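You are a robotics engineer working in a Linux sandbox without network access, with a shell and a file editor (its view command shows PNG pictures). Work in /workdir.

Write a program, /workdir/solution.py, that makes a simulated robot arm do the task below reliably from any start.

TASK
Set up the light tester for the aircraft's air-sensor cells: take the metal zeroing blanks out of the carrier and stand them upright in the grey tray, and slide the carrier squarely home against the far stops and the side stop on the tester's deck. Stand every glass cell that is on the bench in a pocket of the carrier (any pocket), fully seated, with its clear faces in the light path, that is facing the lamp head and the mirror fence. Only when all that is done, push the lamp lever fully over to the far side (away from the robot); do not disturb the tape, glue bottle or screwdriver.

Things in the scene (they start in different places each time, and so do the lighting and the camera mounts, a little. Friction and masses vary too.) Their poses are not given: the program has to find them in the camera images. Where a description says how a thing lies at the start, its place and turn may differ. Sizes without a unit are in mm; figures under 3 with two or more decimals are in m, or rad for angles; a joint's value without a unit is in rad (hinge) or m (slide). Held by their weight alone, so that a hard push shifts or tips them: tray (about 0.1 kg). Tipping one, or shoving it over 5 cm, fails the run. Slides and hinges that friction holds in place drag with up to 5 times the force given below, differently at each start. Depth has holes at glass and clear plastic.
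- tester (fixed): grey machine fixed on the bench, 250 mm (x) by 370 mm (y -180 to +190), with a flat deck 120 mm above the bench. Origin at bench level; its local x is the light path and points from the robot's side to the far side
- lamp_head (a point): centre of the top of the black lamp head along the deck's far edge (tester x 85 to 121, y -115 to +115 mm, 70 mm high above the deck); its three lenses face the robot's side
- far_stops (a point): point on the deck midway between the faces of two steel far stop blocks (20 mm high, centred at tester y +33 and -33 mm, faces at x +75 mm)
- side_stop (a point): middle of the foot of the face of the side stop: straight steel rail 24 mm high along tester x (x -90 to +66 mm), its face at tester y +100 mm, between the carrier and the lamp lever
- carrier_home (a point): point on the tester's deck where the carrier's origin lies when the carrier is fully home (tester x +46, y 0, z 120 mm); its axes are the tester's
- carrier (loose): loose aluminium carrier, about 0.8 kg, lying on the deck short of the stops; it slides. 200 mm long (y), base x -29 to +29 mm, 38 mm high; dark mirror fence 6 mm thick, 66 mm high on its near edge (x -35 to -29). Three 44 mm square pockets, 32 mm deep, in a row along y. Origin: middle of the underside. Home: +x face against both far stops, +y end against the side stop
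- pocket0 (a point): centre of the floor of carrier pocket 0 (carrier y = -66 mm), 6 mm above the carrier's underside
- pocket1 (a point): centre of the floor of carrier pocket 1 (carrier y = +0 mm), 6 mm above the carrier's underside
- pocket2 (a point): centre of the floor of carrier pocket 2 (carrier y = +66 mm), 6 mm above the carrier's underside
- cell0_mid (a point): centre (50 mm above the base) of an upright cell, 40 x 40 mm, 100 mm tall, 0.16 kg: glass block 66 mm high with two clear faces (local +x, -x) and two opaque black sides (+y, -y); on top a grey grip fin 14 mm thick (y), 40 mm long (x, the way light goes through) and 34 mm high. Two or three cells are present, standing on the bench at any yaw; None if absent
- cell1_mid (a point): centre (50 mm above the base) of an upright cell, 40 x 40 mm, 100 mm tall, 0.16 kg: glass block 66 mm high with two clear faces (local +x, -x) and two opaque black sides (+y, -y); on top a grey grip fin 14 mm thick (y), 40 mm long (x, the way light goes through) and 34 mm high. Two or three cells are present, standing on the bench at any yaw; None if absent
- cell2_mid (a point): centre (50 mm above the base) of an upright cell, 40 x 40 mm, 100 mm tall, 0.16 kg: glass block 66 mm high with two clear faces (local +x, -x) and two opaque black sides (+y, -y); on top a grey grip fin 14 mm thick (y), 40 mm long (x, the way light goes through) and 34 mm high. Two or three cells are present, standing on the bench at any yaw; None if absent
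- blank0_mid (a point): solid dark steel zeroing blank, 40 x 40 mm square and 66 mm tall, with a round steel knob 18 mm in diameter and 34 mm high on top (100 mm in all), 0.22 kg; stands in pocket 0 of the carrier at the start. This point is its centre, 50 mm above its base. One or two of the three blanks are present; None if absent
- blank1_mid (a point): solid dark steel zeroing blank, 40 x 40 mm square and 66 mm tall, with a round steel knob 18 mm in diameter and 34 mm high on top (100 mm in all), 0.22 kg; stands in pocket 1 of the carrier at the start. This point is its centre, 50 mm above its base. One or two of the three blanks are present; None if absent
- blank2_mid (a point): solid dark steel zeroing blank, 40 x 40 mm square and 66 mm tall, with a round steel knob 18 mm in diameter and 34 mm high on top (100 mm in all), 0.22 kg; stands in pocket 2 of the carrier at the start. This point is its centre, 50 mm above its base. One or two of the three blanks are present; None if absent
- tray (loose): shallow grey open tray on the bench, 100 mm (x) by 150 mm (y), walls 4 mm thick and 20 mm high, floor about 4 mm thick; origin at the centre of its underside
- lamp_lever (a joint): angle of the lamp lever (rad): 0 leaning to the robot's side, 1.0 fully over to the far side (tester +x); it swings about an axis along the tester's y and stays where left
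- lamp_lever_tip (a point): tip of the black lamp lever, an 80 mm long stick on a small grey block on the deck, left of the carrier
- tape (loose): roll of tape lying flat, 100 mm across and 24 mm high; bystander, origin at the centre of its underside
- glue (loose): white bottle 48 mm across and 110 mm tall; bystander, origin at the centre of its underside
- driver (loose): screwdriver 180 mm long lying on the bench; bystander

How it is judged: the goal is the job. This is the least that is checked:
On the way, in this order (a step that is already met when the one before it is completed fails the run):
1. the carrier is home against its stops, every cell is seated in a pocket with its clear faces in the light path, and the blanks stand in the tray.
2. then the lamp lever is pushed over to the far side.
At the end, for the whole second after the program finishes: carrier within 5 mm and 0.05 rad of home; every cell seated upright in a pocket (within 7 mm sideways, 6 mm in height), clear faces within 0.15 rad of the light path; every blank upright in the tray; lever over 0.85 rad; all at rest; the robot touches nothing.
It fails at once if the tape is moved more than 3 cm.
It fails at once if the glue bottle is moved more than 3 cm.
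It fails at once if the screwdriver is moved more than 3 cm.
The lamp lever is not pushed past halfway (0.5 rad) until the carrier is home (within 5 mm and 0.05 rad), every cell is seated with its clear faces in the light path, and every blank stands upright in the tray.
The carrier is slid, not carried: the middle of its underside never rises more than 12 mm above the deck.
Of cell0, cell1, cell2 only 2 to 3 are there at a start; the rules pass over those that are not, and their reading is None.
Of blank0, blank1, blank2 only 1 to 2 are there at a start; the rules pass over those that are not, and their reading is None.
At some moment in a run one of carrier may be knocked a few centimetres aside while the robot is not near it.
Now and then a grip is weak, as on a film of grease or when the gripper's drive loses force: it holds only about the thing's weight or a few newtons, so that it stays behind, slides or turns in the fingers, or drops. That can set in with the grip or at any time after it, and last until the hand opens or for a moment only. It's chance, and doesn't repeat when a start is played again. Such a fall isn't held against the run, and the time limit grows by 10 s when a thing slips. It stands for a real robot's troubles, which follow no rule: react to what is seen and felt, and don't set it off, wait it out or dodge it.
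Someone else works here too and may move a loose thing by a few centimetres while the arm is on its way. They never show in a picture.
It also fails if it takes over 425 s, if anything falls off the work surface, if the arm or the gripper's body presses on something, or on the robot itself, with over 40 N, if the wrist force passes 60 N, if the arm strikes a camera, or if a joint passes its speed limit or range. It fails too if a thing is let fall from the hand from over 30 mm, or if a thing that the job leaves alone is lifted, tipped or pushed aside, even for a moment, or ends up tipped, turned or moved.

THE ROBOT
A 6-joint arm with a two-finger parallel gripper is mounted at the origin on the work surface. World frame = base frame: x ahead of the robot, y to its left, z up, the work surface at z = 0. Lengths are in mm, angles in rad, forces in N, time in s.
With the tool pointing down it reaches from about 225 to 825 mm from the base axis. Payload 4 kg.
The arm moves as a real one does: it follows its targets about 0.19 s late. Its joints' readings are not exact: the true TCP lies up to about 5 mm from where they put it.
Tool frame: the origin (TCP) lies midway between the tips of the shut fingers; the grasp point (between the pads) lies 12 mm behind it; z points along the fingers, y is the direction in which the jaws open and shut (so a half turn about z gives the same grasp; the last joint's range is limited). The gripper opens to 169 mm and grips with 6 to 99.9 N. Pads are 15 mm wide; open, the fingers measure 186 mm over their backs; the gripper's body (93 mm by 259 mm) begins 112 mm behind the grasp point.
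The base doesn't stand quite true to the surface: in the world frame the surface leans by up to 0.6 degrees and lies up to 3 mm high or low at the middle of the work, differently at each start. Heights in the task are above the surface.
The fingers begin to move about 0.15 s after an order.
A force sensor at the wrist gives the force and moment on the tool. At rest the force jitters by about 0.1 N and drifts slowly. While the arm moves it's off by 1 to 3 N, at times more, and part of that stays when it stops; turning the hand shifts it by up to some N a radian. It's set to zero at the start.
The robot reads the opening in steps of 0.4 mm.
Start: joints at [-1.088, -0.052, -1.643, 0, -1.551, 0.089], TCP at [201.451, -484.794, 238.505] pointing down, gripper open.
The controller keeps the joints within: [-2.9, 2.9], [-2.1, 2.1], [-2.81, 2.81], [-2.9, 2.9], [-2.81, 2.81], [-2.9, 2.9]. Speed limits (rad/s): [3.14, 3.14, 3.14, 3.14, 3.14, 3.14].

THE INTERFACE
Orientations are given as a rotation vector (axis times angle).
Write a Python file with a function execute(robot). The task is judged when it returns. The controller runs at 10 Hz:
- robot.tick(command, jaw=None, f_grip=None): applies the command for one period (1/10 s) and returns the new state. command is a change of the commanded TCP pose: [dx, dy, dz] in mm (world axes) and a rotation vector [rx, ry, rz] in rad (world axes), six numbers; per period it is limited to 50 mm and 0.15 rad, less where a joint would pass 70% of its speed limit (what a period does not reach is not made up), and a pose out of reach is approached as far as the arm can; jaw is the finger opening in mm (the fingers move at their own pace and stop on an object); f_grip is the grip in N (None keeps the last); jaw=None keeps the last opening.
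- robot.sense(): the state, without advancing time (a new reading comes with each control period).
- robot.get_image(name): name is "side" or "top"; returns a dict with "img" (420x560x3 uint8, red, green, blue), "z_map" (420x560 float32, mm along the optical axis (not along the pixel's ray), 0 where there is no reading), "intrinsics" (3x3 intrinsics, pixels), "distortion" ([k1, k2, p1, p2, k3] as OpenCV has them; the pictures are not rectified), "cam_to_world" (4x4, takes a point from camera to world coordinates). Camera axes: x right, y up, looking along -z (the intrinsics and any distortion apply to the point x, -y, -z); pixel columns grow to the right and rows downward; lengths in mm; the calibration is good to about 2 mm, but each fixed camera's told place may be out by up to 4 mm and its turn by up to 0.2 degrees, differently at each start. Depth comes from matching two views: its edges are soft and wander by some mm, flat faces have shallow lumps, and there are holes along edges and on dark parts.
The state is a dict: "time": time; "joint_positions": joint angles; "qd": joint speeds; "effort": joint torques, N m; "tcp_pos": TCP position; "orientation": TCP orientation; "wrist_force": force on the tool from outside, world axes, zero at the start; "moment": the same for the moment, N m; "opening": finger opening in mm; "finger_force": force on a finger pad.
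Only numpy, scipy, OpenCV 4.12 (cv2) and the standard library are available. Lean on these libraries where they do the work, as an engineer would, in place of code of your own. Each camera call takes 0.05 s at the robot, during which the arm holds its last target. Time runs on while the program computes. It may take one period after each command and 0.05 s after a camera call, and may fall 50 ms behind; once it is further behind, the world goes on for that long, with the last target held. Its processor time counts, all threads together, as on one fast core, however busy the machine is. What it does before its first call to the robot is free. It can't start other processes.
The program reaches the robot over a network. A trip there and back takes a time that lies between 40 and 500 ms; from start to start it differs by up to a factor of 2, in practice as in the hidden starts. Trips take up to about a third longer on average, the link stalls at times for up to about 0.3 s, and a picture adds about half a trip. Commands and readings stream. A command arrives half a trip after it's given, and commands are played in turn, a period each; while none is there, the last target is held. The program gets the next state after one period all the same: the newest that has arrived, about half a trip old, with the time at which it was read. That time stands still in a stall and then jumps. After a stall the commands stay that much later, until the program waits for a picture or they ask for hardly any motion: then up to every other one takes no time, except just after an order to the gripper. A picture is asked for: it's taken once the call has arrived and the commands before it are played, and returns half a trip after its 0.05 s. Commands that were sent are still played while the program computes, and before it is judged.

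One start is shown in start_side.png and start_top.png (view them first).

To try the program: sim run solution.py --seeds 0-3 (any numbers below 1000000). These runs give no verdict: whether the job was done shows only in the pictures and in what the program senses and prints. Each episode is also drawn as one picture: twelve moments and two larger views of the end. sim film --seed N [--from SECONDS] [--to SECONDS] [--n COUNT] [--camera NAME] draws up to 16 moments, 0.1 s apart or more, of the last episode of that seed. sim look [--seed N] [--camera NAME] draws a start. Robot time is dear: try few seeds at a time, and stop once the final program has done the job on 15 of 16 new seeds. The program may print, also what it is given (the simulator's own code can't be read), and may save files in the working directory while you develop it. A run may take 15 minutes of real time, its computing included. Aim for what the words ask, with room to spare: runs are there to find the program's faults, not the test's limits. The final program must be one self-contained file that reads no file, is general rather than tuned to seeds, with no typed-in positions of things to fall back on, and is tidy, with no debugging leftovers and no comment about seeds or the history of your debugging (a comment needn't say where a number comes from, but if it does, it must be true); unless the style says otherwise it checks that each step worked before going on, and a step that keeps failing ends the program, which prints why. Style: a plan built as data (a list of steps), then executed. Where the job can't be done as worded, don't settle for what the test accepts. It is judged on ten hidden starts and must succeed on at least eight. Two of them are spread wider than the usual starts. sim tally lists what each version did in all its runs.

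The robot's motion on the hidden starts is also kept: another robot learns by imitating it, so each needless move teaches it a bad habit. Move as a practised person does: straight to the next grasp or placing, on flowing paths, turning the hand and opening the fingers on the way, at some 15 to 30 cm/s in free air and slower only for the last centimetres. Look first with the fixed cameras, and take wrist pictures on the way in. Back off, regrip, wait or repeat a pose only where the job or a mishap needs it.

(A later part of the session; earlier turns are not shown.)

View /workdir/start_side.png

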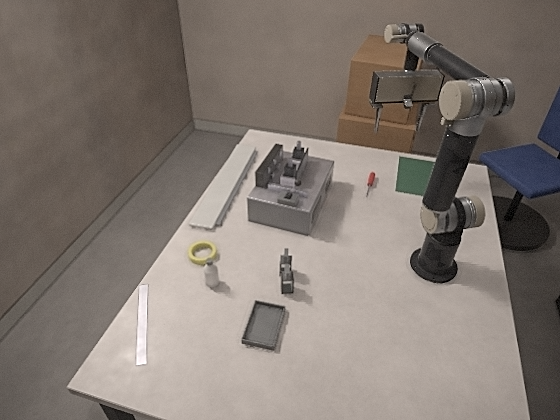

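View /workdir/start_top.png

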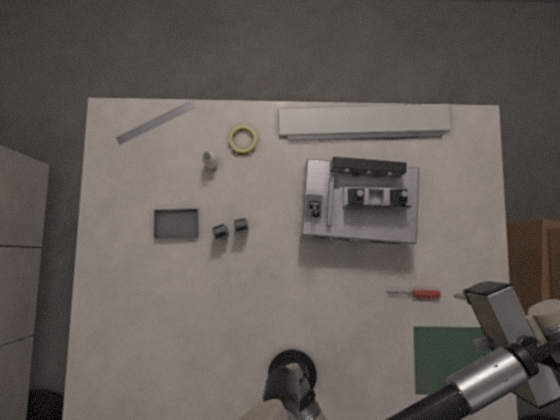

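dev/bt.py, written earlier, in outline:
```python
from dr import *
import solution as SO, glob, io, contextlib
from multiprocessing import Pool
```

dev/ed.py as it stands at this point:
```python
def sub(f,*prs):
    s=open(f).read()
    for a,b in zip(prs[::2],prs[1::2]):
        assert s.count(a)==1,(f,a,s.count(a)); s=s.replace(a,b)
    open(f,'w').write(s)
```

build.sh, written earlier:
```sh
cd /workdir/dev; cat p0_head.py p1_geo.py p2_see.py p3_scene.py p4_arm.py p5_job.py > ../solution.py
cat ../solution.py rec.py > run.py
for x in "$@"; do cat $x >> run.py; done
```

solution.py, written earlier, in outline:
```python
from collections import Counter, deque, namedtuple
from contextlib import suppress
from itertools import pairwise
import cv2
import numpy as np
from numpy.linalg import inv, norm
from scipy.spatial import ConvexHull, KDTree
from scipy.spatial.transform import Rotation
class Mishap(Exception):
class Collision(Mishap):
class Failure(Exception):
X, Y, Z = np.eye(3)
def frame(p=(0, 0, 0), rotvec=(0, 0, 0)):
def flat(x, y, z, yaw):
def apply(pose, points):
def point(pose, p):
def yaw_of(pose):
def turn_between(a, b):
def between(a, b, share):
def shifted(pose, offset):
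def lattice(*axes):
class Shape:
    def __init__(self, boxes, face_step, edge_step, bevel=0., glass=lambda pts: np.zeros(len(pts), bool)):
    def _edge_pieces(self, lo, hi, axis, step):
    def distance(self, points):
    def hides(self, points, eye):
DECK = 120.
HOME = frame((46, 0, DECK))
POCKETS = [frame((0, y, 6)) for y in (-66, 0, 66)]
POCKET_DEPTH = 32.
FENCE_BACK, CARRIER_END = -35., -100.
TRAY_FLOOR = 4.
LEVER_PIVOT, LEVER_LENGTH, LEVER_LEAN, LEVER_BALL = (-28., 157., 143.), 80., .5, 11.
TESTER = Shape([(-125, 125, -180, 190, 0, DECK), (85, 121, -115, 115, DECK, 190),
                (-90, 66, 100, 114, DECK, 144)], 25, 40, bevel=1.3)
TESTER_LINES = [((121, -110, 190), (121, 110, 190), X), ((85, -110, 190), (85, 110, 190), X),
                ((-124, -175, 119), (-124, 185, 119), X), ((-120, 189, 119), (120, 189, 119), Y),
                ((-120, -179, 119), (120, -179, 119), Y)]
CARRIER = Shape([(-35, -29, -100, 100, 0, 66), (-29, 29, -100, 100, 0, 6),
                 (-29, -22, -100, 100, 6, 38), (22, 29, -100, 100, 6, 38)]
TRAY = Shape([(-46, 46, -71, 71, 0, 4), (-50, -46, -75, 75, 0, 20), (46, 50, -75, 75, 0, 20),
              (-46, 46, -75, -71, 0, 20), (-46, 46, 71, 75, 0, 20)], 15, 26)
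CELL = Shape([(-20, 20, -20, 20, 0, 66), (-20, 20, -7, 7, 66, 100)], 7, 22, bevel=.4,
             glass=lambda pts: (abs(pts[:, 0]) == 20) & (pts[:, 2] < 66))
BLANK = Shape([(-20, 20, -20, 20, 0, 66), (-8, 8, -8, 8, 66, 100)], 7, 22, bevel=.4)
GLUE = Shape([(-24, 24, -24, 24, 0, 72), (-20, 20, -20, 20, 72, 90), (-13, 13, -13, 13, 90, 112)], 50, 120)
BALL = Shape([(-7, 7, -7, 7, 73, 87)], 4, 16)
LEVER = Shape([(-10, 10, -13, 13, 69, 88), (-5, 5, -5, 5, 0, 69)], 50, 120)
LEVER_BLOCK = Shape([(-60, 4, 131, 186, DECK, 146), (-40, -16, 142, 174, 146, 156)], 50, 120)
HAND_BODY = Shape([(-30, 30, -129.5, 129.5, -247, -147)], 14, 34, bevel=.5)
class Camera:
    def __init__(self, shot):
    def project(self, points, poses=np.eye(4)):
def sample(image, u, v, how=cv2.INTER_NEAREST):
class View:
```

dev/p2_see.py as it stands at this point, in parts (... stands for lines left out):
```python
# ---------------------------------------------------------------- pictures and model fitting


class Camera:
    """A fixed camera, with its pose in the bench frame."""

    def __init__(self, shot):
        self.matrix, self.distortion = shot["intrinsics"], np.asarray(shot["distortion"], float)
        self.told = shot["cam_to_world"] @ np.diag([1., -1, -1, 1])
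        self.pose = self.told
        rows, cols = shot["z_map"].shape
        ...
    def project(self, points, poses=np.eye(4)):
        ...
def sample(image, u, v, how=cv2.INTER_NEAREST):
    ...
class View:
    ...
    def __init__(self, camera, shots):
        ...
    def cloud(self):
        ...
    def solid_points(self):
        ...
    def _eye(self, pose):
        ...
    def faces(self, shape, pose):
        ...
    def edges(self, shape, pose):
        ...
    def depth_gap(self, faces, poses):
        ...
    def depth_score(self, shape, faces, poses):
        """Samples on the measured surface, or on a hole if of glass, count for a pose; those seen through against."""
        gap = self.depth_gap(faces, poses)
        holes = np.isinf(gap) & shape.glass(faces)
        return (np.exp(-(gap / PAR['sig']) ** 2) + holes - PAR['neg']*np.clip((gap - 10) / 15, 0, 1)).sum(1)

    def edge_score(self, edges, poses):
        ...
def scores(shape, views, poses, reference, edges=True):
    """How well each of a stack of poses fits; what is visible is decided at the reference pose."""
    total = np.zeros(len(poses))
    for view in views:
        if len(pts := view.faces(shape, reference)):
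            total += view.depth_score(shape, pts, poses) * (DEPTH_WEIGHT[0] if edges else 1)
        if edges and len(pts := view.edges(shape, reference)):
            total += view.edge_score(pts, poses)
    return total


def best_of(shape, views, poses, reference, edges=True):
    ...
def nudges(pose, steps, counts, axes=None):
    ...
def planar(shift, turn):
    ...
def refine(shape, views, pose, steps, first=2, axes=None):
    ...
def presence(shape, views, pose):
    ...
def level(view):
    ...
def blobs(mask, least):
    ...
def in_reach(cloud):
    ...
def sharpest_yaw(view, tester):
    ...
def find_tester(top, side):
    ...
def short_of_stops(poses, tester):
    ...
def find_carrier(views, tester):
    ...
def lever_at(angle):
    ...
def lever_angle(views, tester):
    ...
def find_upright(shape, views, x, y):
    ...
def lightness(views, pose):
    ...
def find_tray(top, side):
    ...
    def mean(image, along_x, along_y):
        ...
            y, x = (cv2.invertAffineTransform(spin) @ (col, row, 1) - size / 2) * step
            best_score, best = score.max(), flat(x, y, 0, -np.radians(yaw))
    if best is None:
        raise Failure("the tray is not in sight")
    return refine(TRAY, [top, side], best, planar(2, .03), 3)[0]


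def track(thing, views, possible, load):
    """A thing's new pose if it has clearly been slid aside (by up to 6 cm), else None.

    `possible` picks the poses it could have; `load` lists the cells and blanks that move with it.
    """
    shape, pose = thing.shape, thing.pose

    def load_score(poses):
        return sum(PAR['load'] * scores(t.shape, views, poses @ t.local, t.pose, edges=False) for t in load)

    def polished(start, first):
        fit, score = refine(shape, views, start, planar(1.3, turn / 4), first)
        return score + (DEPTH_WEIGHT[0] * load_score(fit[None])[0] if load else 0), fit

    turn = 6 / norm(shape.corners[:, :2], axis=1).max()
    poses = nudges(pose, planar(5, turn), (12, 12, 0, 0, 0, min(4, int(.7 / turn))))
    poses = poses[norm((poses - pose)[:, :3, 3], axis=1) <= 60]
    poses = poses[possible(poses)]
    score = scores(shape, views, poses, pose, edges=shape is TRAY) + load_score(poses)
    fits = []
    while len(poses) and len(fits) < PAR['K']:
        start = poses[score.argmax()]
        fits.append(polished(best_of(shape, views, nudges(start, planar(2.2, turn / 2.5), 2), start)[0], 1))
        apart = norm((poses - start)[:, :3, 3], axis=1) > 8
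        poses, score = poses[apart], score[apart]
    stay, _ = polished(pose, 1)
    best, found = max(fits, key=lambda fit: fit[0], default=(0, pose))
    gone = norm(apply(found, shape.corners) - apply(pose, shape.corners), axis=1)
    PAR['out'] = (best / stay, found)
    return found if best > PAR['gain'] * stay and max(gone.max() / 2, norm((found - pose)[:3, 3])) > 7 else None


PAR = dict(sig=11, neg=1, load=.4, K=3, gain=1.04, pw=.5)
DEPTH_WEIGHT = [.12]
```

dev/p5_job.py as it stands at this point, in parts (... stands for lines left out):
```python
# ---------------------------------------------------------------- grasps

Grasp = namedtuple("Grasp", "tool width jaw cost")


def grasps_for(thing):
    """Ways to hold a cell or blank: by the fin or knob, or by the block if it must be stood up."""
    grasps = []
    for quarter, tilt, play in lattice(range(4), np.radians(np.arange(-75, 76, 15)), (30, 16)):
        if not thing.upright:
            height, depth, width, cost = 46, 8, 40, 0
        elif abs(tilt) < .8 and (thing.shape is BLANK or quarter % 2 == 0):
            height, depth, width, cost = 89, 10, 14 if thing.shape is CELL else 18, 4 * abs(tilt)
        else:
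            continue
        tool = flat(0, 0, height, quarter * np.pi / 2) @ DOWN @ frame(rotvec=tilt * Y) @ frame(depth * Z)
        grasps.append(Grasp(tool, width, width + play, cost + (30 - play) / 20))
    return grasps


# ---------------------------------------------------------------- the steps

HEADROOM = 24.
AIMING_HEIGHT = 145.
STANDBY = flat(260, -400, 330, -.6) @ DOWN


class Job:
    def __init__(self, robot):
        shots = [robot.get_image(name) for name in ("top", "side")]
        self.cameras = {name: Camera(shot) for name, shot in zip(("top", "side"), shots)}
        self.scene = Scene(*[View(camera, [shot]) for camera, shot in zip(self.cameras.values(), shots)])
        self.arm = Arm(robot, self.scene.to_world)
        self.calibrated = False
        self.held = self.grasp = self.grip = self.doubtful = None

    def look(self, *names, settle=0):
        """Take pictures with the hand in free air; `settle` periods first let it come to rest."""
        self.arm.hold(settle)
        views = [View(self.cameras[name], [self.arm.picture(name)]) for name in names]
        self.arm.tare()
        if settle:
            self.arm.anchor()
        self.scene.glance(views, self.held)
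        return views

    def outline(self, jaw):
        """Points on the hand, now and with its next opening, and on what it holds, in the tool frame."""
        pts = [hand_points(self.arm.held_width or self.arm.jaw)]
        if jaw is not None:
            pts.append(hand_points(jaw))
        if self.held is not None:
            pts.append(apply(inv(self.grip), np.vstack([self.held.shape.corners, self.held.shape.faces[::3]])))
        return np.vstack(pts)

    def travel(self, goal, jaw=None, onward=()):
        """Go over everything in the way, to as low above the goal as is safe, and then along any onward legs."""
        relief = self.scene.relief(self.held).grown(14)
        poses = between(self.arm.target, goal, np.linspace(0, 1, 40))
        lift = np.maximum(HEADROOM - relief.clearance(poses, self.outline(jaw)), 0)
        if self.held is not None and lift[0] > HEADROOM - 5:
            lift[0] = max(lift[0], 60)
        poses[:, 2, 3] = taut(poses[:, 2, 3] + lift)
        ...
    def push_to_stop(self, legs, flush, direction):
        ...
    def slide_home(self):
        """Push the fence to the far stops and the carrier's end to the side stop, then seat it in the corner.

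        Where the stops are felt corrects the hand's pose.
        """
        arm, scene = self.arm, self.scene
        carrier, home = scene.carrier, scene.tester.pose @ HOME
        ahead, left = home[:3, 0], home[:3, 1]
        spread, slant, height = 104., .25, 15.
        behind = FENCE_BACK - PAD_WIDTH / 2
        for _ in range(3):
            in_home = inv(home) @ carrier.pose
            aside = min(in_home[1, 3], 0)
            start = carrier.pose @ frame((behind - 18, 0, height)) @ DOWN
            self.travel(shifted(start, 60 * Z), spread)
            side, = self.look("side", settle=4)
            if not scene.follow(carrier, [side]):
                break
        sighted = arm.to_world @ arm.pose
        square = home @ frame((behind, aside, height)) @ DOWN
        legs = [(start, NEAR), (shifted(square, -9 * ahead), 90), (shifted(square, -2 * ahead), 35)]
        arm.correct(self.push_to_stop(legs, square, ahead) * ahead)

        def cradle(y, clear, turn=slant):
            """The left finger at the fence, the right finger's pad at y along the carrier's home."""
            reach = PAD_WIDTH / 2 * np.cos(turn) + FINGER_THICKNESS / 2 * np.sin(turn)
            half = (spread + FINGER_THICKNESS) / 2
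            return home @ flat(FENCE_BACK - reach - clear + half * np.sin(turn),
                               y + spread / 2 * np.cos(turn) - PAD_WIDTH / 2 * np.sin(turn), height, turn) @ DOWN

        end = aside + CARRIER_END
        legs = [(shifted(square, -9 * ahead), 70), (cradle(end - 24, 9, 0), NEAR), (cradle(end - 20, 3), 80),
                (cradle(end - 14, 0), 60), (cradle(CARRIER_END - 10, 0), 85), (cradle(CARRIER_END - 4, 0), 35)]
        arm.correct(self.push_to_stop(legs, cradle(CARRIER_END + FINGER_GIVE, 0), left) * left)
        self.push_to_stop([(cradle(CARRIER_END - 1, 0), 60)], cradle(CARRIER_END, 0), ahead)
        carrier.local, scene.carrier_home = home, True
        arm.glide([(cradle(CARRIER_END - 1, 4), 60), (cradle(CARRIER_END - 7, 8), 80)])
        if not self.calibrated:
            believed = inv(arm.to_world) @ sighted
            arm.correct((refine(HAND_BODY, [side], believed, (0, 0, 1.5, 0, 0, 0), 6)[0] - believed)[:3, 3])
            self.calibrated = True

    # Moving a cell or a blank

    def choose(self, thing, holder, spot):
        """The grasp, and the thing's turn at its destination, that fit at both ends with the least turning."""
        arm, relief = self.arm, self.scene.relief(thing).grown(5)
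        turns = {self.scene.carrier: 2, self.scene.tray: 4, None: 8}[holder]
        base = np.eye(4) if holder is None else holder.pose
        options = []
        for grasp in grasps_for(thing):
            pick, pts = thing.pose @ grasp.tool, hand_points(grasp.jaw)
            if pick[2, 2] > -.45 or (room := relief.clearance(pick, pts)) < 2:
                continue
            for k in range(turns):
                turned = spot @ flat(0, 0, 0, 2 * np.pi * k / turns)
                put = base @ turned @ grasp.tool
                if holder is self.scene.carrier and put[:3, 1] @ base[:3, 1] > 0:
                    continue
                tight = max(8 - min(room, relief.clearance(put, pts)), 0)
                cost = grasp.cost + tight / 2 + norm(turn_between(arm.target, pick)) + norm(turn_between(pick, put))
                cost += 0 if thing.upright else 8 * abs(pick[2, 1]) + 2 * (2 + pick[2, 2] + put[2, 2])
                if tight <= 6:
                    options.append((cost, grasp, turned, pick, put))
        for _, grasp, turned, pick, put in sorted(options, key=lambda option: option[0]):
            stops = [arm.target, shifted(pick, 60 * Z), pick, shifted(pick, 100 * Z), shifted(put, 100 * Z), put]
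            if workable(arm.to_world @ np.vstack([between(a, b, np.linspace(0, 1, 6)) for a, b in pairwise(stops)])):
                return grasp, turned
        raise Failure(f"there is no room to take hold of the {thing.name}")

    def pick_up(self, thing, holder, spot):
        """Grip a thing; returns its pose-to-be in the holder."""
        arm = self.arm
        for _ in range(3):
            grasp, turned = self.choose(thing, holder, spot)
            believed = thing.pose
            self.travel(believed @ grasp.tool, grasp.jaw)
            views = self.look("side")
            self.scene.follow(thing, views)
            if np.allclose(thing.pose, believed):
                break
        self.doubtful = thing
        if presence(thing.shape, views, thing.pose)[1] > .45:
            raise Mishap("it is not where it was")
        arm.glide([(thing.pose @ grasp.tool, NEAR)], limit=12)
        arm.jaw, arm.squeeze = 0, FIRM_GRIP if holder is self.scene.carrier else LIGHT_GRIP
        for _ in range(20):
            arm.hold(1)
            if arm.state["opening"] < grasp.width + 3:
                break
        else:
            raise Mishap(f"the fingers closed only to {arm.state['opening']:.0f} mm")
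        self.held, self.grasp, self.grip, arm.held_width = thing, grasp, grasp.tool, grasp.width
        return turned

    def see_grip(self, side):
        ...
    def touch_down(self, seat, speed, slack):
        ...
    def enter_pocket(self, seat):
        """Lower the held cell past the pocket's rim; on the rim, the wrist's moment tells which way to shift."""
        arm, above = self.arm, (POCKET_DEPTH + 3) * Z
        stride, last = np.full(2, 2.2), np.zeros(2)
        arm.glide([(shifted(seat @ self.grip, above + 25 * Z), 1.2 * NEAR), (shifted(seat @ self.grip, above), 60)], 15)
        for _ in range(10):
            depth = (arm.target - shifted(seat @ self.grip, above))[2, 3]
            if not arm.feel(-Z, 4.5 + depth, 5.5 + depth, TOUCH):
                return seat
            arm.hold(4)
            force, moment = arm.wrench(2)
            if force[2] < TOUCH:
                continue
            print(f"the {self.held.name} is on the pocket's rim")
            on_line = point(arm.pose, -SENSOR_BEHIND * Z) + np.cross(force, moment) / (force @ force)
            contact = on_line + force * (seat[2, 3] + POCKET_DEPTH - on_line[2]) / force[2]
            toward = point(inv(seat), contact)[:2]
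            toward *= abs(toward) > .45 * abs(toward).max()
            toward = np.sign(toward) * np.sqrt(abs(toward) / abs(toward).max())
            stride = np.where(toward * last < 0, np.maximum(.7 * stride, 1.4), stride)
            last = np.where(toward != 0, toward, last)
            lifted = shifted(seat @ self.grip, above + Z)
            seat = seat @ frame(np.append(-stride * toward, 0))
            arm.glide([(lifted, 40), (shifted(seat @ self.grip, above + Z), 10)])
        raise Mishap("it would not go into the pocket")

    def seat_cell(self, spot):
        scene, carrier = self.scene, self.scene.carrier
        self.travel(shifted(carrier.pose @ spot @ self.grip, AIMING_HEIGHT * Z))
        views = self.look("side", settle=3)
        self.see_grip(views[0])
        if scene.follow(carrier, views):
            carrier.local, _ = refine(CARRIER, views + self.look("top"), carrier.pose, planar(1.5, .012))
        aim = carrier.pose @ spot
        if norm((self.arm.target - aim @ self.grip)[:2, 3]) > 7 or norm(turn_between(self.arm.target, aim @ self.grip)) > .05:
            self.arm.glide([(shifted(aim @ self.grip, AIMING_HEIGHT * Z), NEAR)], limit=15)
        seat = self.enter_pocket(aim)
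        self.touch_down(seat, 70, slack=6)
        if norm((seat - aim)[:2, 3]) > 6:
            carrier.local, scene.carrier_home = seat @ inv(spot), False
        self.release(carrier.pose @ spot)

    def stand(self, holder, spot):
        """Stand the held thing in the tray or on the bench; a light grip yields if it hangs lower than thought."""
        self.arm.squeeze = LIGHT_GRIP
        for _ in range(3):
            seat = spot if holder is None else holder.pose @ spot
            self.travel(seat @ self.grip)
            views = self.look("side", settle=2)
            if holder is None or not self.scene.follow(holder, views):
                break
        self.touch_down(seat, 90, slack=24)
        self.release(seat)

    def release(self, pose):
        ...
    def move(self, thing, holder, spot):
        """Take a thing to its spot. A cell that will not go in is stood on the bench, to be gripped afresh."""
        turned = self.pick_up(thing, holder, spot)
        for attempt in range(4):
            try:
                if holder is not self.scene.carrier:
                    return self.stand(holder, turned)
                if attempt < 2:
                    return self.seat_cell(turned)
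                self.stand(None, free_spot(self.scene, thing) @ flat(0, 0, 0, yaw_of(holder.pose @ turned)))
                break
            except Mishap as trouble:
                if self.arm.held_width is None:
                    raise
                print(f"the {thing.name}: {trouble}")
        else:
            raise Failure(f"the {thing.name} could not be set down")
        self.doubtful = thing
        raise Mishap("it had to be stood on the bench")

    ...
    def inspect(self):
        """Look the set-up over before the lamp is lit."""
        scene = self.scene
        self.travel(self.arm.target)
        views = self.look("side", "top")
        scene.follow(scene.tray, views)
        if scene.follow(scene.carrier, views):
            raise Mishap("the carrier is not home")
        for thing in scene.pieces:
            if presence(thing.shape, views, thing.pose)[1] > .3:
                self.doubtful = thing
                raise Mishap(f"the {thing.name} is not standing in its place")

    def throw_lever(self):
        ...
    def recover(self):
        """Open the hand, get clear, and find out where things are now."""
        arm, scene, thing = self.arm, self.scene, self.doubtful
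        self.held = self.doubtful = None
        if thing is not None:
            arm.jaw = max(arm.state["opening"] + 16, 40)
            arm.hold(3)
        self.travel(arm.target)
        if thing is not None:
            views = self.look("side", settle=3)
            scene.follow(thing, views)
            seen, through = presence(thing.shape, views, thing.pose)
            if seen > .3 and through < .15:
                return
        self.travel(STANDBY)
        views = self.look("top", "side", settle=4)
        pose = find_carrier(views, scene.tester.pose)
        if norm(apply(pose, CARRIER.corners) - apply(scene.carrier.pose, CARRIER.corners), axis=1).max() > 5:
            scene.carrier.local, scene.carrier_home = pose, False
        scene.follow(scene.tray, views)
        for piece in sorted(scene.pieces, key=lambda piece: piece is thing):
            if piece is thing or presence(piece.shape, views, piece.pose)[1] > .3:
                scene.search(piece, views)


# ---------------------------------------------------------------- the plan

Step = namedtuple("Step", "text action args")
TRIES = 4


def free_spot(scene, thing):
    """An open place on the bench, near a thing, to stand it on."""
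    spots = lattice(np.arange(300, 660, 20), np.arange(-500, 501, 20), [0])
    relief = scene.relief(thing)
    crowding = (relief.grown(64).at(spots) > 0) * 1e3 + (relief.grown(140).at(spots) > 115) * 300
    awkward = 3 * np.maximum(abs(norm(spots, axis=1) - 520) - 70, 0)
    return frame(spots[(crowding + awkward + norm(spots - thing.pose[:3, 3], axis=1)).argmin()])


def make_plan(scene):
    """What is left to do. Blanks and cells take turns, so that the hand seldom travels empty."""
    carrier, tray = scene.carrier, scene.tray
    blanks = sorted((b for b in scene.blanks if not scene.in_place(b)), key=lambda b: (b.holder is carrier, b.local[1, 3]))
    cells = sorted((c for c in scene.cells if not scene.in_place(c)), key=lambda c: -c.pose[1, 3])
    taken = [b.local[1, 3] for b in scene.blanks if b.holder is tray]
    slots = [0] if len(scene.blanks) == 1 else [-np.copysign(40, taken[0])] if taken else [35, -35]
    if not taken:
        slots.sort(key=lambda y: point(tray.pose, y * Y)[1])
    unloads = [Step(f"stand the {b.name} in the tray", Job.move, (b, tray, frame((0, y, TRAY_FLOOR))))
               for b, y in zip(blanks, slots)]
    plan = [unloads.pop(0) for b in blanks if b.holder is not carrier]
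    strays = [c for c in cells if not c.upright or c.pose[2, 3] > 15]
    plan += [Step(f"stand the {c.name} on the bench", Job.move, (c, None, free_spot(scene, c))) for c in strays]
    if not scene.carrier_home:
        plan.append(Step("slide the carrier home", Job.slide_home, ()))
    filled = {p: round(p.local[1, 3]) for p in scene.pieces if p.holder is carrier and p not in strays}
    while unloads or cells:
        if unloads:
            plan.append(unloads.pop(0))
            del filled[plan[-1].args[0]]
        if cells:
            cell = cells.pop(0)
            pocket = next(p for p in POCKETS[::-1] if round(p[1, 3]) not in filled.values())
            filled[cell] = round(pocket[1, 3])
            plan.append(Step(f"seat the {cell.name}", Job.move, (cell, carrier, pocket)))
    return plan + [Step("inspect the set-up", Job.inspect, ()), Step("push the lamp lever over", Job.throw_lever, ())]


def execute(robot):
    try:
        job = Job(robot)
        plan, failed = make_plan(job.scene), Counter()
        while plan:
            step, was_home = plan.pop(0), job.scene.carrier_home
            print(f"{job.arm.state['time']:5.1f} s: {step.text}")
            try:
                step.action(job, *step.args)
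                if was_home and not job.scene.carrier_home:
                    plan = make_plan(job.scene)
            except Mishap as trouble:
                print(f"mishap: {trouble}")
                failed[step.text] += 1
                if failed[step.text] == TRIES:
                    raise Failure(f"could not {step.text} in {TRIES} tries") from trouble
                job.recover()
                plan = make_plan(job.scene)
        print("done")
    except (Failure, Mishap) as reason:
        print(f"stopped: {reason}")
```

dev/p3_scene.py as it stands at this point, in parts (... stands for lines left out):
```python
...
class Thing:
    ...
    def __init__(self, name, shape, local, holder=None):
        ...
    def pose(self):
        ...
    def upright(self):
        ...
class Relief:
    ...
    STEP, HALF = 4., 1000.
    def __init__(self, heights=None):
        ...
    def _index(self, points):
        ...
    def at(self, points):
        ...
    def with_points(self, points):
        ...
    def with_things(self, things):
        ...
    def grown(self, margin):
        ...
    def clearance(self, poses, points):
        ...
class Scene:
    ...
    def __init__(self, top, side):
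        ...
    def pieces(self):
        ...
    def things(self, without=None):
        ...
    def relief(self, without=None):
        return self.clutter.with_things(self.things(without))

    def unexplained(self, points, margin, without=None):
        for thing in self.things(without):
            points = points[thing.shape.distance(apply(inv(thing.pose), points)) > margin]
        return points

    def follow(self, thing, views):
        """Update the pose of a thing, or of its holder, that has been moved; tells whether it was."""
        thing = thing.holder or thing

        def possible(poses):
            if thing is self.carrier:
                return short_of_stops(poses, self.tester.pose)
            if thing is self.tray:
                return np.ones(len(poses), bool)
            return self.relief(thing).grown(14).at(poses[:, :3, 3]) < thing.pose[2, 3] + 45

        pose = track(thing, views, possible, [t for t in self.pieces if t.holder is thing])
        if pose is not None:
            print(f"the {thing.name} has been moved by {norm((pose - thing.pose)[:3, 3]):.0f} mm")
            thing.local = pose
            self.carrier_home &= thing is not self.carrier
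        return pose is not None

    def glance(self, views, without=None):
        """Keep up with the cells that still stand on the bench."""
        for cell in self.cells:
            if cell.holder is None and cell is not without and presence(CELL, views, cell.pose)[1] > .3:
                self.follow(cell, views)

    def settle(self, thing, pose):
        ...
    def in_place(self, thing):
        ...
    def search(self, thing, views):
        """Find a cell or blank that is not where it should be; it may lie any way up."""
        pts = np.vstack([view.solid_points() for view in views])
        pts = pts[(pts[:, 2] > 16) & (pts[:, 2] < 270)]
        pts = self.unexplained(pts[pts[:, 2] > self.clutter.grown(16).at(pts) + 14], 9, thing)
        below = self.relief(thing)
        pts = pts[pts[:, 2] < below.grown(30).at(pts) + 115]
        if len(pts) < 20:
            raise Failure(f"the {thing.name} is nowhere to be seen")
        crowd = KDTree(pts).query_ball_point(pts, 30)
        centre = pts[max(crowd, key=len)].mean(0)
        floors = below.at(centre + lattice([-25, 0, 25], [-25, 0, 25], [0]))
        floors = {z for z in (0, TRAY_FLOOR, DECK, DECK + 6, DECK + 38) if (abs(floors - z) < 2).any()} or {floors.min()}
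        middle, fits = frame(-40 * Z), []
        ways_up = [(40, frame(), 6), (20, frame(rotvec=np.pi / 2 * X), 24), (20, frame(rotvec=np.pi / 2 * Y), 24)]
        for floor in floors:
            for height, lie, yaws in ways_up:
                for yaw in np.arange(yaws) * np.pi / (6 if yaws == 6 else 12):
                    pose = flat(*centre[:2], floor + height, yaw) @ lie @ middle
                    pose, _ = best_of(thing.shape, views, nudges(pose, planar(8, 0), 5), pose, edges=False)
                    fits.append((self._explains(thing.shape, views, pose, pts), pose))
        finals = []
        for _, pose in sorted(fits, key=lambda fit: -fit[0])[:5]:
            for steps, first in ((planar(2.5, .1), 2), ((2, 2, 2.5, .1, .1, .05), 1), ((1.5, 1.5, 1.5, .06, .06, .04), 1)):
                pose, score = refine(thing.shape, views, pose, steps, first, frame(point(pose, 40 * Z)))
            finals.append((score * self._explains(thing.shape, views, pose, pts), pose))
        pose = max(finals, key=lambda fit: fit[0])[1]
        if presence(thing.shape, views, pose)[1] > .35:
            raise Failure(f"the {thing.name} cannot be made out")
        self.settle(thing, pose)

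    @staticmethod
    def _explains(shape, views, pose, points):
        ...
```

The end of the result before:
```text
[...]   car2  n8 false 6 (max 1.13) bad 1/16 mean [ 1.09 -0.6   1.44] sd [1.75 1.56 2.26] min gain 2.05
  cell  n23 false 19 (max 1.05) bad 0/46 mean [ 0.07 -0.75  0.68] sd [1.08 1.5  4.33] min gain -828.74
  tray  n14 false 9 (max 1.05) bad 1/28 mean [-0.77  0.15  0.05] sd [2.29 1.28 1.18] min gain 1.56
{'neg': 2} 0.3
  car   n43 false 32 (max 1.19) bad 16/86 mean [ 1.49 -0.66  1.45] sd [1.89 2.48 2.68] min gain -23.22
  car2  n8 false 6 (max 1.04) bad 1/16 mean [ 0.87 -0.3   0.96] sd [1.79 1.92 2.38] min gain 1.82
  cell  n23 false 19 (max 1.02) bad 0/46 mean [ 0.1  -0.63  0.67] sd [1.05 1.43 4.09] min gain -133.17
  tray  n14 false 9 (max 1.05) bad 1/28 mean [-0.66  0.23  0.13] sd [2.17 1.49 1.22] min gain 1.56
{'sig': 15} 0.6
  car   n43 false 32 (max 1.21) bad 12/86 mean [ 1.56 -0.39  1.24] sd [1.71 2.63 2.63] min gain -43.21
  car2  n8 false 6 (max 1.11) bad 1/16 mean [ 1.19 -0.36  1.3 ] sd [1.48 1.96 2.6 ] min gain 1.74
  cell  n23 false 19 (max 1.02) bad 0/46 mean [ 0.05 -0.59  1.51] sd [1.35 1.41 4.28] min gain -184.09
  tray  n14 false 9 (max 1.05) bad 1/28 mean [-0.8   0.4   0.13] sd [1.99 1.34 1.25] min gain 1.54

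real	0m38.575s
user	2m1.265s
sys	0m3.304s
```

```bash
cd /workdir/dev; cat > bt2.py <<'E'
from bt import *
bx=np.stack([CARRIER.lo,CARRIER.hi],-1).reshape(-1,6)
def mk(pw):
    def edge_score(self, edges, poses):
        u, v, _ = self.camera.project(edges.reshape(-1, 3), poses)
        slope = sample(self.slope, u, v, cv2.INTER_CUBIC).reshape(len(u), -1, 4, 2).mean(2)
        du, dv = u[:, 3::4] - u[:, ::4], v[:, 3::4] - v[:, ::4]
        step = (slope[..., 0] * dv - slope[..., 1] * du) / (np.hypot(du, dv) + 1e-6)
        return ((step ** 2 + 1) ** (pw/2)).sum(1)*10**(.5-pw)
    View.edge_score=edge_score
for name,sel in (('all',lambda c:np.ones(len(c),bool)),('nofoot',lambda c:c[:,:,2].max(1)>10),('top',lambda c:c[:,:,2].min(1)>30),('top+fence',lambda c:(c[:,:,2].min(1)>30)|((c[:,:,0].max(1)<-28)&(c[:,:,2].max(1)>10)))):
  for pw in(.5,1):
    mk(pw); Sh=Shape(bx,11,23,.4); m=sel(Sh.creases); Sh.creases=Sh.creases[m]; Sh.edges=Sh.edges[m]; R={'car':[],'car2':[]}
    for k,S,th,held,n,V,kind in cases:
        if n!='carrier': continue
        t=th['carrier']; p=t
        p,_=refine(Sh,V,p,planar(1.3,.01),4); p,_=refine(Sh,V,p,planar(1,.008),2); d=inv(t)@p; R[kind].append((d[0,3],d[1,3],100*yaw_of(d)))
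    print(name,pw,*[(np.mean(r,0),np.std(r,0)) for r in R.values()])
E
python3 bt2.py | sed 's/array//g'
```

```text
all 0.5 (([ 0.99, -1.87,  0.46]), ([2.15, 3.  , 1.63])) (([0.6 , 0.03, 0.64]), ([1.28, 1.99, 1.27]))
all 1 (([ 0.95, -1.69,  0.3 ]), ([2.04, 2.65, 1.32])) (([0.56, 0.05, 0.57]), ([1.18, 1.85, 1.03]))
nofoot 0.5 (([ 1.01, -0.99,  0.51]), ([2.19, 2.94, 1.37])) (([ 0.55, -0.1 ,  0.64]), ([1.52, 1.9 , 1.33]))
nofoot 1 (([ 0.89, -1.22,  0.34]), ([1.93, 2.62, 1.31])) (([0.54, 0.1 , 0.53]), ([1.28, 1.69, 1.06]))
top 0.5 (([ 0.83, -0.68,  0.5 ]), ([2.25, 3.24, 1.33])) (([ 0.56, -1.22,  1.02]), ([1.41, 2.39, 1.62]))
top 1 (([ 0.85, -0.38,  0.36]), ([1.96, 2.98, 1.31])) (([0.41, 0.31, 0.95]), ([1.32, 1.89, 1.17]))
top+fence 0.5 (([ 0.92, -1.24,  0.31]), ([2.22, 2.95, 1.49])) (([ 0.72, -1.48,  0.61]), ([1.31, 2.19, 1.23]))
top+fence 1 (([ 0.83, -0.93,  0.32]), ([1.93, 2.82, 1.42])) (([0.6 , 0.03, 0.69]), ([1.37, 1.53, 1.25]))
```

```bash
cd /workdir/dev; python3 - <<'E'
from ed import sub
sub('p2_see.py',"PAR['sig']","11","PAR['neg']*","","PAR['load']",".4","PAR['K']","3","    PAR['out'] = (best / stay, found)\n","","best > PAR['gain'] * stay","best - stay > .15 * abs(stay)",
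"PAR = dict(sig=11, neg=1, load=.4, K=3, gain=1.04, pw=.5)\nDEPTH_WEIGHT = [.12]\n","",
"(DEPTH_WEIGHT[0] if","(DEPTH_WEIGHT if","(DEPTH_WEIGHT[0] * load","(DEPTH_WEIGHT * load",
"model fitting\n\n","model fitting\n\nDEPTH_WEIGHT = .12\n\n")
sub('p5_job.py','''        self.scene.glance(views, self.held)
        return views
''','''        self.scene.glance(views, self.held)
        if presence(CARRIER, views, self.scene.carrier.pose)[1] > .16:
            self.follow_carrier(views)
        return views

    def follow_carrier(self, views):
        """Catch a knock to the carrier. The side camera notices it; it takes both cameras to place it well."""
        carrier = self.scene.carrier
        before = carrier.pose
        if self.scene.follow(carrier, views):
            if len(views) == 1:
                views = views + [View(self.cameras["top"], [self.arm.picture("top")])]
            seen, carrier.local = carrier.local, before
            carrier.local, _ = refine(CARRIER, views, self.scene.moved(carrier, views, seen), planar(1.3, .01), 3)
''',
'''            in_home = inv(home) @ carrier.pose
            aside = min(in_home[1, 3], 0)
            start = carrier.pose @ frame((behind - 18, 0, height)) @ DOWN
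''','''            believed = carrier.pose
            aside = min((inv(home) @ believed)[1, 3], 0)
            start = believed @ frame((behind - 18, 0, height)) @ DOWN
''','''            if not scene.follow(carrier, [side]):
                break
''','''            self.follow_carrier([side])
            if np.allclose(carrier.pose, believed):
                break
''','''            self.scene.follow(thing, views)
            if np.allclose''','''            if thing.holder is self.scene.carrier:
                self.follow_carrier(views)
            else:
                self.scene.follow(thing, views)
            if np.allclose''',
'''        if scene.follow(carrier, views):
            carrier.local, _ = refine(CARRIER, views + self.look("top"), carrier.pose, planar(1.5, .012))
''','''        self.follow_carrier(views)
''','5.5 + depth, TOUCH','6.5 + depth, TOUCH','self.touch_down(seat, 70, slack=6)','self.touch_down(seat, 45, slack=6)',
'''            lifted = shifted''','''            held = arm.pose @ inv(self.grip)
            self.grip = inv(shifted(held, (seat[2, 3] + POCKET_DEPTH - held[2, 3]) * Z)) @ arm.pose
            lifted = shifted''',
'''on the rim, the wrist's moment tells which way to shift."""''','''on the rim, the wrist's moment tells which way to shift.

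        Each touch also tells how low the cell hangs, since a weak grip lets it ride up.
        """''',
'''        for _ in range(3):
            seat = spot if holder is None else holder.pose @ spot
            self.travel(seat @ self.grip)
            views = self.look("side", settle=2)
            if holder is None or not self.scene.follow(holder, views):
                break
''','''        seat = spot if holder is None else holder.pose @ spot
        self.travel(seat @ self.grip)
        views = self.look("side", settle=2)
        if holder is not None and self.scene.follow(holder, views):
            seat = holder.pose @ spot
            self.travel(seat @ self.grip)
''','''                if attempt < 2:''','''                if attempt < 1 + self.scene.carrier_home:''',
'''        scene.follow(scene.tray, views)
        if scene.follow(scene.carrier, views):
            raise Mishap("the carrier is not home")
        for thing in scene.pieces:
''','''        self.follow_carrier(views)
        if not scene.carrier_home:
            raise Mishap("the carrier is not home")
        scene.follow(scene.tray, views)
        for thing in scene.pieces:
''','def make_plan(scene):','def make_plan(scene, hand):',
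'''    cells = sorted((c for c in scene.cells if not scene.in_place(c)), key=lambda c: -c.pose[1, 3])
''','''    cells = [c for c in scene.cells if not scene.in_place(c)]
    at_cell = scene.carrier_home and any(norm((c.pose - hand)[:2, 3]) < 150 for c in cells)
    cells.sort(key=lambda c: norm((c.pose - (hand if at_cell else tray.pose))[:2, 3]))
''','''        if unloads:
            plan.append(unloads.pop(0))
            del filled[plan[-1].args[0]]
''','''        if unloads and not (at_cell and len(filled) < len(POCKETS)):
            plan.append(unloads.pop(0))
            del filled[plan[-1].args[0]]
        at_cell = False
''')
s=open('p5_job.py').read().replace('make_plan(job.scene)','make_plan(job.scene, job.arm.target)'); open('p5_job.py','w').write(s)
s=open('p3_scene.py').read()
a,b=s.index('    def follow'),s.index('    def glance')
s=s[:a]+'''    def moved(self, thing, views, otherwise=None):
        """The new pose of a thing that has been slid aside."""
        def possible(poses):
            if thing is self.carrier:
                return short_of_stops(poses, self.tester.pose)
            if thing is self.tray:
                return np.ones(len(poses), bool)
            return self.relief(thing).grown(14).at(poses[:, :3, 3]) < thing.pose[2, 3] + 45

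        pose = track(thing, views, possible, [t for t in self.pieces if t.holder is thing])
        return otherwise if pose is None else pose

    def follow(self, thing, views):
        """Update the pose of a thing, or of its holder, that has been moved; tells whether it was."""
        thing = thing.holder or thing
        pose = self.moved(thing, views)
        if pose is not None:
            print(f"the {thing.name} has been moved by {norm((pose - thing.pose)[:3, 3]):.0f} mm")
            thing.local = pose
            self.carrier_home &= thing is not self.carrier
        return pose is not None

'''+s[b:]
open('p3_scene.py','w').write(s)
E
cat > drop.py <<'E'

_tk=Arm.tick
def _tick(self,pose):
    j=CUR['job']
    if j.held is not None and self.held_width:
        kind=j.held.name[0]; n=CUR.setdefault('n',{}); z=pose[2,3]; L=inv(j.scene.tester.pose)@pose
        want={'b':(L[1,3]>300 and z<260),'c':(z>190 and L[1,3]>215)}[kind]
        if want and kind not in n: n[kind]=1; self.jaw=30; print('   DROP')
    _tk(self,pose)
    if j.held is not None and self.held_width and self.jaw==30 and self.state['opening']>26: self.jaw=0
Arm.tick=_tick
_ex2=execute
def execute(r): CUR['n']={}; _ex2(r)
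_se=Scene.settle
def _set(self,t,p): _se(self,t,p); print('   settle',t.name,p[:3,3].round(),'axis',p[:3,2].round(2),'x',p[:3,0].round(2),t.holder and t.holder.name)
Scene.settle=_set
E
sh build.sh drop.py; cd ..; sim run dev/run.py --seeds 9 | grep -v correct
```

```text
seed 9: ran (30.22 s, 1.47 s of it while the program computed)
  peaks (forces smoothed over 0.04 s; joint_speed as a share of its limit): {'wrist_N': 23.52, 'joint_speed': 0.25}; upsets: ['cell1 was moved 22 mm at 22.2 s']
  printed:
      0.9 s: slide the carrier home
     10.9 s: stand the blank 0 in the tray
    mishap: it slipped out of the fingers
     16.2 s: stand the blank 0 in the tray
       DROP
    mishap: it slipped out of the fingers
    the cell 1 has been moved by 23 mm
       settle blank 0 [478. 130.  17.] axis [-0.01 -1.    0.04] x [ 1.   -0.01  0.04] None
     28.0 s: stand the blank 0 in the tray
    stopped: there is no room to take hold of the blank 0
    rec 37174
seed 9 drawn, picture: /workdir/pics/film_28_9.png
1 run
```

```bash
cd /workdir/dev; python3 - <<'E'
from ed import sub
s=open('p5_job.py').read()
a,b=s.index('Grasp = namedtuple'),s.index('# ---------------------------------------------------------------- the steps')
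s=s[:a]+'''Grasp = namedtuple("Grasp", "tool width jaw cost")


def grasps_for(shape):
    """Ways to hold a cell or blank: (those from above, by the fin or knob; all of them, for a fallen one)."""
    top = (40, 14) if shape is CELL else (18, 18)
    holds = [(89, Y, top[1], 10, 0), (89, X, top[0], 10, 0), (44, X, 40, 8, -1), (44, Y, 40, 8, -1), (50, Z, 100, 4, 2)]
    standing, fallen = [], []
    for height, across, width, depth, cost in holds:
        for side, tilt, play in lattice((1, -1), np.radians(np.arange(-180, 180, 15)), (30, 16)):
            along = -X if across is Z else -Z
            tool = frame(height * Z)
            tool[:3, :3] = np.column_stack([np.cross(side * across, along), side * across, along])
            tool = tool @ frame(rotvec=tilt * Y) @ frame(depth * Z)
            if shape.distance(apply(tool, hand_points(width + 1))).min() < 0:
                continue
            cramped = (30 - play) / 20
            fallen.append(Grasp(tool, width, width + play, cost + cramped))
            if width < 20 and abs(tilt) < .8:
                standing.append(Grasp(tool, width, width + play, 4 * abs(tilt) + cramped))
    return standing, fallen


GRASPS = {shape: grasps_for(shape) for shape in (CELL, BLANK)}


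def choose_grasp(scene, arm, thing, holder, spot):
    """The grasp, and the thing's turn at its spot, that fit at both ends with the least turning; or None."""
    relief = scene.relief(thing).grown(5)
    base = np.eye(4) if holder is None else holder.pose
    turns = {scene.carrier: 2, scene.tray: 4, None: 8 if spot[2, 2] > .9 else 1}[holder]
    spots = [frame(spot[:3, 3], 2 * np.pi * k / turns * Z) @ shifted(spot, -spot[:3, 3]) for k in range(turns)]
    options = []
    for grasp in GRASPS[thing.shape][not thing.upright]:
        pick = thing.pose @ grasp.tool
        if pick[2, 2] > -.45 or abs(pick[2, 1]) > .6:
            continue
        pts = hand_points(grasp.jaw)
        room = relief.clearance(pick, pts)
        for turned in spots if room > 2 else ():
            put = base @ turned @ grasp.tool
            if put[2, 2] > -.2 or (holder is scene.carrier and put[:3, 1] @ base[:3, 1] > 0):
                continue
            tight = max(8 - min(room, relief.clearance(put, pts)), 0)
            cost = grasp.cost + tight / 2 + norm(turn_between(arm.target, pick)) + norm(turn_between(pick, put))
            if tight <= 6:
                options.append((cost + 8 * abs(pick[2, 1]) + 3 * (pick[2, 2] + put[2, 2]), grasp, turned, pick, put))
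    for _, grasp, turned, pick, put in sorted(options, key=lambda option: option[0]):
        stops = [arm.target, shifted(pick, 60 * Z), pick, shifted(pick, 100 * Z), shifted(put, 100 * Z), put]
        if workable(arm.to_world @ np.vstack([between(a, b, np.linspace(0, 1, 6)) for a, b in pairwise(stops)])):
            return grasp, turned
    return None


'''+s[b:]
a,b=s.index('    def choose('),s.index('    def pick_up')
s=s[:a]+s[b:]
a,b=s.index('def free_spot'),s.index('def execute')
s=s[:a]+'''def free_spot(scene, thing):
    """An open place on the bench near a thing, with room for the tilted hand around it."""
    spots = lattice(np.arange(200, 660, 20), np.arange(-560, 561, 20), [0])
    relief = scene.relief(thing)
    crowding = (relief.grown(76).at(spots) > 0) * 1e3 + (relief.grown(170).at(spots) > 115) * 400
    awkward = 3 * np.maximum(abs(norm(spots, axis=1) - 520) - 70, 0)
    return frame(spots[(crowding + awkward + norm(spots - thing.pose[:3, 3], axis=1)).argmin()])


def rescue(scene, arm, thing, holder, spot):
    """Steps that stand up a fallen thing; where it lies too cramped for that, it is first laid in the open."""
    where = "in the tray" if holder else "on the bench"
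    steps = [Step(f"stand the {thing.name} {where}", Job.move, (thing, holder, spot))]
    if not thing.upright and choose_grasp(scene, arm, thing, holder, spot) is None:
        x, y, _ = (free_spot(scene, thing) if holder else spot)[:3, 3]
        heading = np.arctan2(y, x) + np.copysign(np.pi / 2, y - scene.tester.pose[1, 3])
        roll = np.pi / 2 * round(np.arctan2(thing.pose[2, 1], -thing.pose[2, 0]) / (np.pi / 2))
        lying = flat(x, y, 20, heading) @ frame(rotvec=np.pi / 2 * Y) @ flat(0, 0, -44, roll)
        steps.insert(0, Step(f"lay the {thing.name} in the open", Job.move, (thing, None, lying)))
    return steps


def make_plan(scene, arm):
    """What is left to do. Blanks and cells take turns, so that the hand seldom travels empty."""
    carrier, tray, hand = scene.carrier, scene.tray, arm.target
    blanks = sorted((b for b in scene.blanks if not scene.in_place(b)), key=lambda b: (b.holder is carrier, b.local[1, 3]))
    cells = [c for c in scene.cells if not scene.in_place(c)]
    taken = [b.local[1, 3] for b in scene.blanks if b.holder is tray]
    slots = [0] if len(scene.blanks) == 1 else [-np.copysign(38, taken[0])] if taken else [33, -33]
    slots.sort(key=lambda y: point(tray.pose, y * Y)[1])
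    unloads = [(b, frame((0, y, TRAY_FLOOR))) for b, y in zip(blanks, slots)]

    plan = []
    while unloads and unloads[0][0].holder is not carrier:
        blank, slot = unloads.pop(0)
        plan += rescue(scene, arm, blank, tray, slot)
    strays = [c for c in cells if not c.upright or c.pose[2, 3] > 15]
    for cell in strays:
        plan += rescue(scene, arm, cell, None, free_spot(scene, cell))
    if not scene.carrier_home:
        plan.append(Step("slide the carrier home", Job.slide_home, ()))

    at_cell = not plan and any(norm((c.pose - hand)[:2, 3]) < 150 for c in cells)
    cells.sort(key=lambda c: (c not in strays, norm((c.pose - (hand if at_cell else tray.pose))[:2, 3])))
    filled = {p: round(p.local[1, 3]) for p in scene.pieces if p.holder is carrier and p not in strays}
    cell_first = (at_cell or bool(strays)) and len(filled) < len(POCKETS)
    while unloads or cells:
        if unloads and not cell_first:
            blank, slot = unloads.pop(0)
            del filled[blank]
            plan.append(Step(f"stand the {blank.name} in the tray", Job.move, (blank, tray, slot)))
        if cells:
            cell = cells.pop(0)
            pocket = next(p for p in POCKETS[::-1] if round(p[1, 3]) not in filled.values())
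            filled[cell] = round(pocket[1, 3])
            plan.append(Step(f"seat the {cell.name}", Job.move, (cell, carrier, pocket)))
        cell_first = False
    return plan + [Step("inspect the set-up", Job.inspect, ()), Step("push the lamp lever over", Job.throw_lever, ())]


'''+s[b:].replace('job.arm.target','job.arm')
open('p5_job.py','w').write(s)
sub('p5_job.py','''            grasp, turned = self.choose(thing, holder, spot)
''','''            choice = choose_grasp(self.scene, arm, thing, holder, spot)
            if choice is None:
                raise Mishap(f"there is no room to take hold of the {thing.name}")
            grasp, turned = choice
''','FIRM_GRIP if holder is self.scene.carrier else LIGHT_GRIP','FIRM_GRIP if holder is self.scene.carrier or not thing.upright else LIGHT_GRIP',
'''        self.arm.squeeze = LIGHT_GRIP
''','''        if self.held.upright:
            self.arm.squeeze = LIGHT_GRIP
''')
sub('p3_scene.py','''        self.settle(thing, pose)

    @static''','''        self.settle(thing, laid_flat(thing.shape, pose, floors))

    @static''')
sub('p2_see.py','def track(','''def laid_flat(shape, pose, floors):
    """A pose that is nearly flat on one of the floors, made exactly so; any other pose unchanged."""
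    axes = np.hstack([pose[:3, :3], -pose[:3, :3]])
    tilt = np.cross(axes[:, axes[2].argmax()], Z)
    middle = point(pose, 40 * Z)
    levelled = frame(middle, tilt) @ shifted(pose, -middle)
    lowest = apply(levelled, shape.corners)[:, 2].min()
    drop = min((floor - lowest for floor in floors), key=abs)
    return shifted(levelled, drop * Z) if norm(tilt) < .13 and abs(drop) < 7 else pose


def track(''')
E
sh build.sh drop.py; time python3 -c "
import sys; sys.path.insert(0,'..'); from solution import *; print([[len(x) for x in g] for g in GRASPS.values()])"; cd ..; sim run dev/run.py --seeds 9-11 | grep -v correct
```

```text
[[28, 452], [56, 424]]
seed 9: ran (110.62 s, 3.52 s of it while the program computed)
  peaks (forces smoothed over 0.04 s; joint_speed as a share of its limit): {'wrist_N': 23.52, 'joint_speed': 0.48}; upsets: ['cell1 was moved 22 mm at 17.3 s', 'carrier knocked at 46.0 s']
  printed:
      0.9 s: slide the carrier home
     10.9 s: stand the blank 0 in the tray
       DROP
    mishap: it slipped out of the fingers
    the cell 1 has been moved by 23 mm
       settle blank 0 [484. 107.  20.] axis [-0.27 -0.96  0.  ] x [ 0. -0. -1.] None
     23.1 s: lay the blank 0 in the open
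       settle blank 0 [418. 140.  20.] axis [-0.41  0.91  0.  ] x [-0.  0. -1.] None
     34.8 s: stand the blank 0 in the tray
       settle blank 0 [440. 330.   4.] axis [0. 0. 1.] x [0.1  0.99 0.  ] tray
     42.9 s: seat the cell 1
       DROP
    mishap: it slipped out of the fingers
    the cell 1 has been moved by 54 mm
    the carrier has been moved by 50 mm
       settle cell 1 [587. 271.  20.] axis [ 0.16  0.99 -0.  ] x [-0.99  0.16 -0.  ] None
     55.0 s: stand the cell 1 on the bench
       settle cell 1 [400. 180.   0.] axis [0. 0. 1.] x [-1.  0.  0.] None
     67.5 s: slide the carrier home
     78.4 s: seat the cell 1
       grip [-1.5  0.  -0. ] [-0. -0.  0.]
       settle cell 1 [660. -74. 126.] axis [0. 0. 1.] x [-0.99 -0.12  0.  ] carrier
     90.9 s: seat the cell 0
       grip [-1. -0. -0.] [ 0. -0.  0.]
       settle cell 0 [ 667. -139.  126.] axis [0. 0. 1.] x [0.99 0.12 0.  ] carrier
    102.5 s: inspect the set-up
    103.8 s: push the lamp lever over
    the lever stands at 0.95 rad
    done
    rec 37174
seed 10: stopped at 150.62 s: the program stopped with an error, or used up its computing time (150.62 s, 7.41 s of it while the program computed)
  peaks (forces smoothed over 0.04 s; joint_speed as a share of its limit): {'wrist_N': 37.7, 'joint_speed': 0.55}; upsets: ['carrier knocked at 55.2 s']
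  printed:
    Traceback (most recent call last):
      File "/workdir/dev/run.py", line 1353, in execute
        def execute(r): CUR['n']={}; _ex2(r)
                                     ~~~~^^^
      File "/workdir/dev/run.py", line 1340, in execute
        pickle.dump((R.log,R.pics,EV),open('/workdir/data/r%s.pkl'%k,'wb'))
        ~~~~~~~~~~~^^^^^^^^^^^^^^^^^^^^^^^^^^^^^^^^^^^^^^^^^^^^^^^^^^^^^^^^
    OSError: [Errno 27] File too large
      1.3 s: slide the carrier home
     11.9 s: stand the blank 0 in the tray
       DROP
    mishap: it slipped out of the fingers
       settle blank 0 [317. 250.  20.] axis [-1.   -0.07  0.  ] x [ 0.07 -1.   -0.  ] None
     26.0 s: stand the blank 0 in the tray
    the tray has been moved by 53 mm
       settle blank 0 [343. 284.   4.] axis [0. 0. 1.] x [ 1.   -0.06  0.  ] tray
     37.7 s: stand the blank 2 in the tray
    the tray has been moved by 57 mm
       settle blank 2 [316. 399.   4.] axis [0. 0. 1.] x [ 1.   -0.06  0.  ] tray
     49.6 s: seat the cell 0
       DROP
    mishap: it slipped out of the fingers
    the cell 0 has been moved by 51 mm
       settle blank 0 [476. 269.  20.] axis [0.16 0.99 0.  ] x [-0.  0. -1.] None
       settle cell 0 [344. 248.  22.] axis [-0.28 -0.95 -0.13] x [-0.    0.14 -0.99] None
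     61.9 s: stand the blank 0 in the tray
    the blank 0 has been moved by 31 mm
    the blank 0 has been moved by 51 mm
    the blank 0 has been moved by 63 mm
    mishap: it slipped out of the fingers
    the blank 0 has been moved by 34 mm
       settle blank 0 [461. 239.  20.] axis [0.3  0.95 0.  ] x [ 0.  0. -1.] None
     79.3 s: stand the blank 0 in the tray
    the blank 0 has been moved by 45 mm
    the blank 0 has been moved by 38 mm
    the blank 0 has been moved by 44 mm
    mishap: it slipped out of the fingers
    the blank 0 has been moved by 47 mm
       settle blank 0 [461. 239.  20.] axis [0.33 0.94 0.  ] x [ 0.  0. -1.] None
     98.2 s: stand the blank 0 in the tray
    the blank 0 has been moved by 56 mm
    the blank 0 has been moved by 52 mm
       settle blank 0 [312. 328.   4.] axis [0. 0. 1.] x [0.06 1.   0.  ] tray
    115.8 s: stand the cell 0 on the bench
       settle cell 0 [260. 520.   0.] axis [0. 0. 1.] x [-0. -1.  0.] None
    124.2 s: seat the cell 0
    mishap: the fingers closed only to 17 mm
       settle cell 0 [257. 513.   0.] axis [ 0. -0.  1.] x [ 1.    0.06 -0.  ] None
    136.8 s: seat the cell 0
    mishap: the fingers closed only to 17 mm
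    146.6 s: seat the cell 0
    mishap: the fingers closed only to 17 mm
    stopped: could not seat the cell 0 in 4 tries
    rec 39945
seed 11: ran (111.37 s, 3.5 s of it while the program computed)
  peaks (forces smoothed over 0.04 s; joint_speed as a share of its limit): {'wrist_N': 27.86, 'joint_speed': 0.67}; upsets: ['carrier knocked at 30.2 s']
  printed:
      0.9 s: slide the carrier home
     11.0 s: stand the blank 2 in the tray
       DROP
    mishap: it slipped out of the fingers
    the cell 2 has been moved by 17 mm
       settle blank 2 [383. 251.  20.] axis [-0.76 -0.65 -0.  ] x [ 0.65 -0.76 -0.  ] None
     23.3 s: stand the blank 2 in the tray
    the tray has been moved by 8 mm
       settle blank 2 [341. 420.   4.] axis [0. 0. 1.] x [ 0.99 -0.14  0.  ] tray
     34.0 s: seat the cell 0
       DROP
    mishap: it slipped out of the fingers
    the cell 0 has been moved by 58 mm
    the tray has been moved by 8 mm
       settle cell 0 [550. 318.  20.] axis [0.5  0.87 0.  ] x [-0.87  0.5   0.  ] None
     45.4 s: stand the cell 0 on the bench
       settle cell 0 [480. 340.   0.] axis [0. 0. 1.] x [0. 1. 0.] None
     57.2 s: slide the carrier home
     67.4 s: seat the cell 0
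       grip [1. 0. 0.] [ 0. -0. -0.]
       settle cell 0 [592. -32. 126.] axis [0. 0. 1.] x [-0.98  0.19  0.  ] carrier
     79.8 s: seat the cell 2
       grip [ 0. -0.  0.] [-0. -0. -0.]
       settle cell 2 [579. -97. 126.] axis [0. 0. 1.] x [ 0.98 -0.19  0.  ] carrier
     91.3 s: seat the cell 1
       grip [-1.6  0.   0. ] [-0. -0.  0.]
       settle cell 1 [ 567. -162.  126.] axis [0. 0. 1.] x [-0.98  0.19  0.  ] carrier
    103.4 s: inspect the set-up
    104.7 s: push the lamp lever over
    the lever stands at 1.05 rad
    done
    rec 35614
seed 9 drawn, picture: /workdir/pics/film_31_9.png
seed 10 drawn, picture: /workdir/pics/film_31_10.png
seed 11 drawn, picture: /workdir/pics/film_31_11.png
3 run

real	0m0.789s
user	0m1.332s
sys	0m0.036s
```

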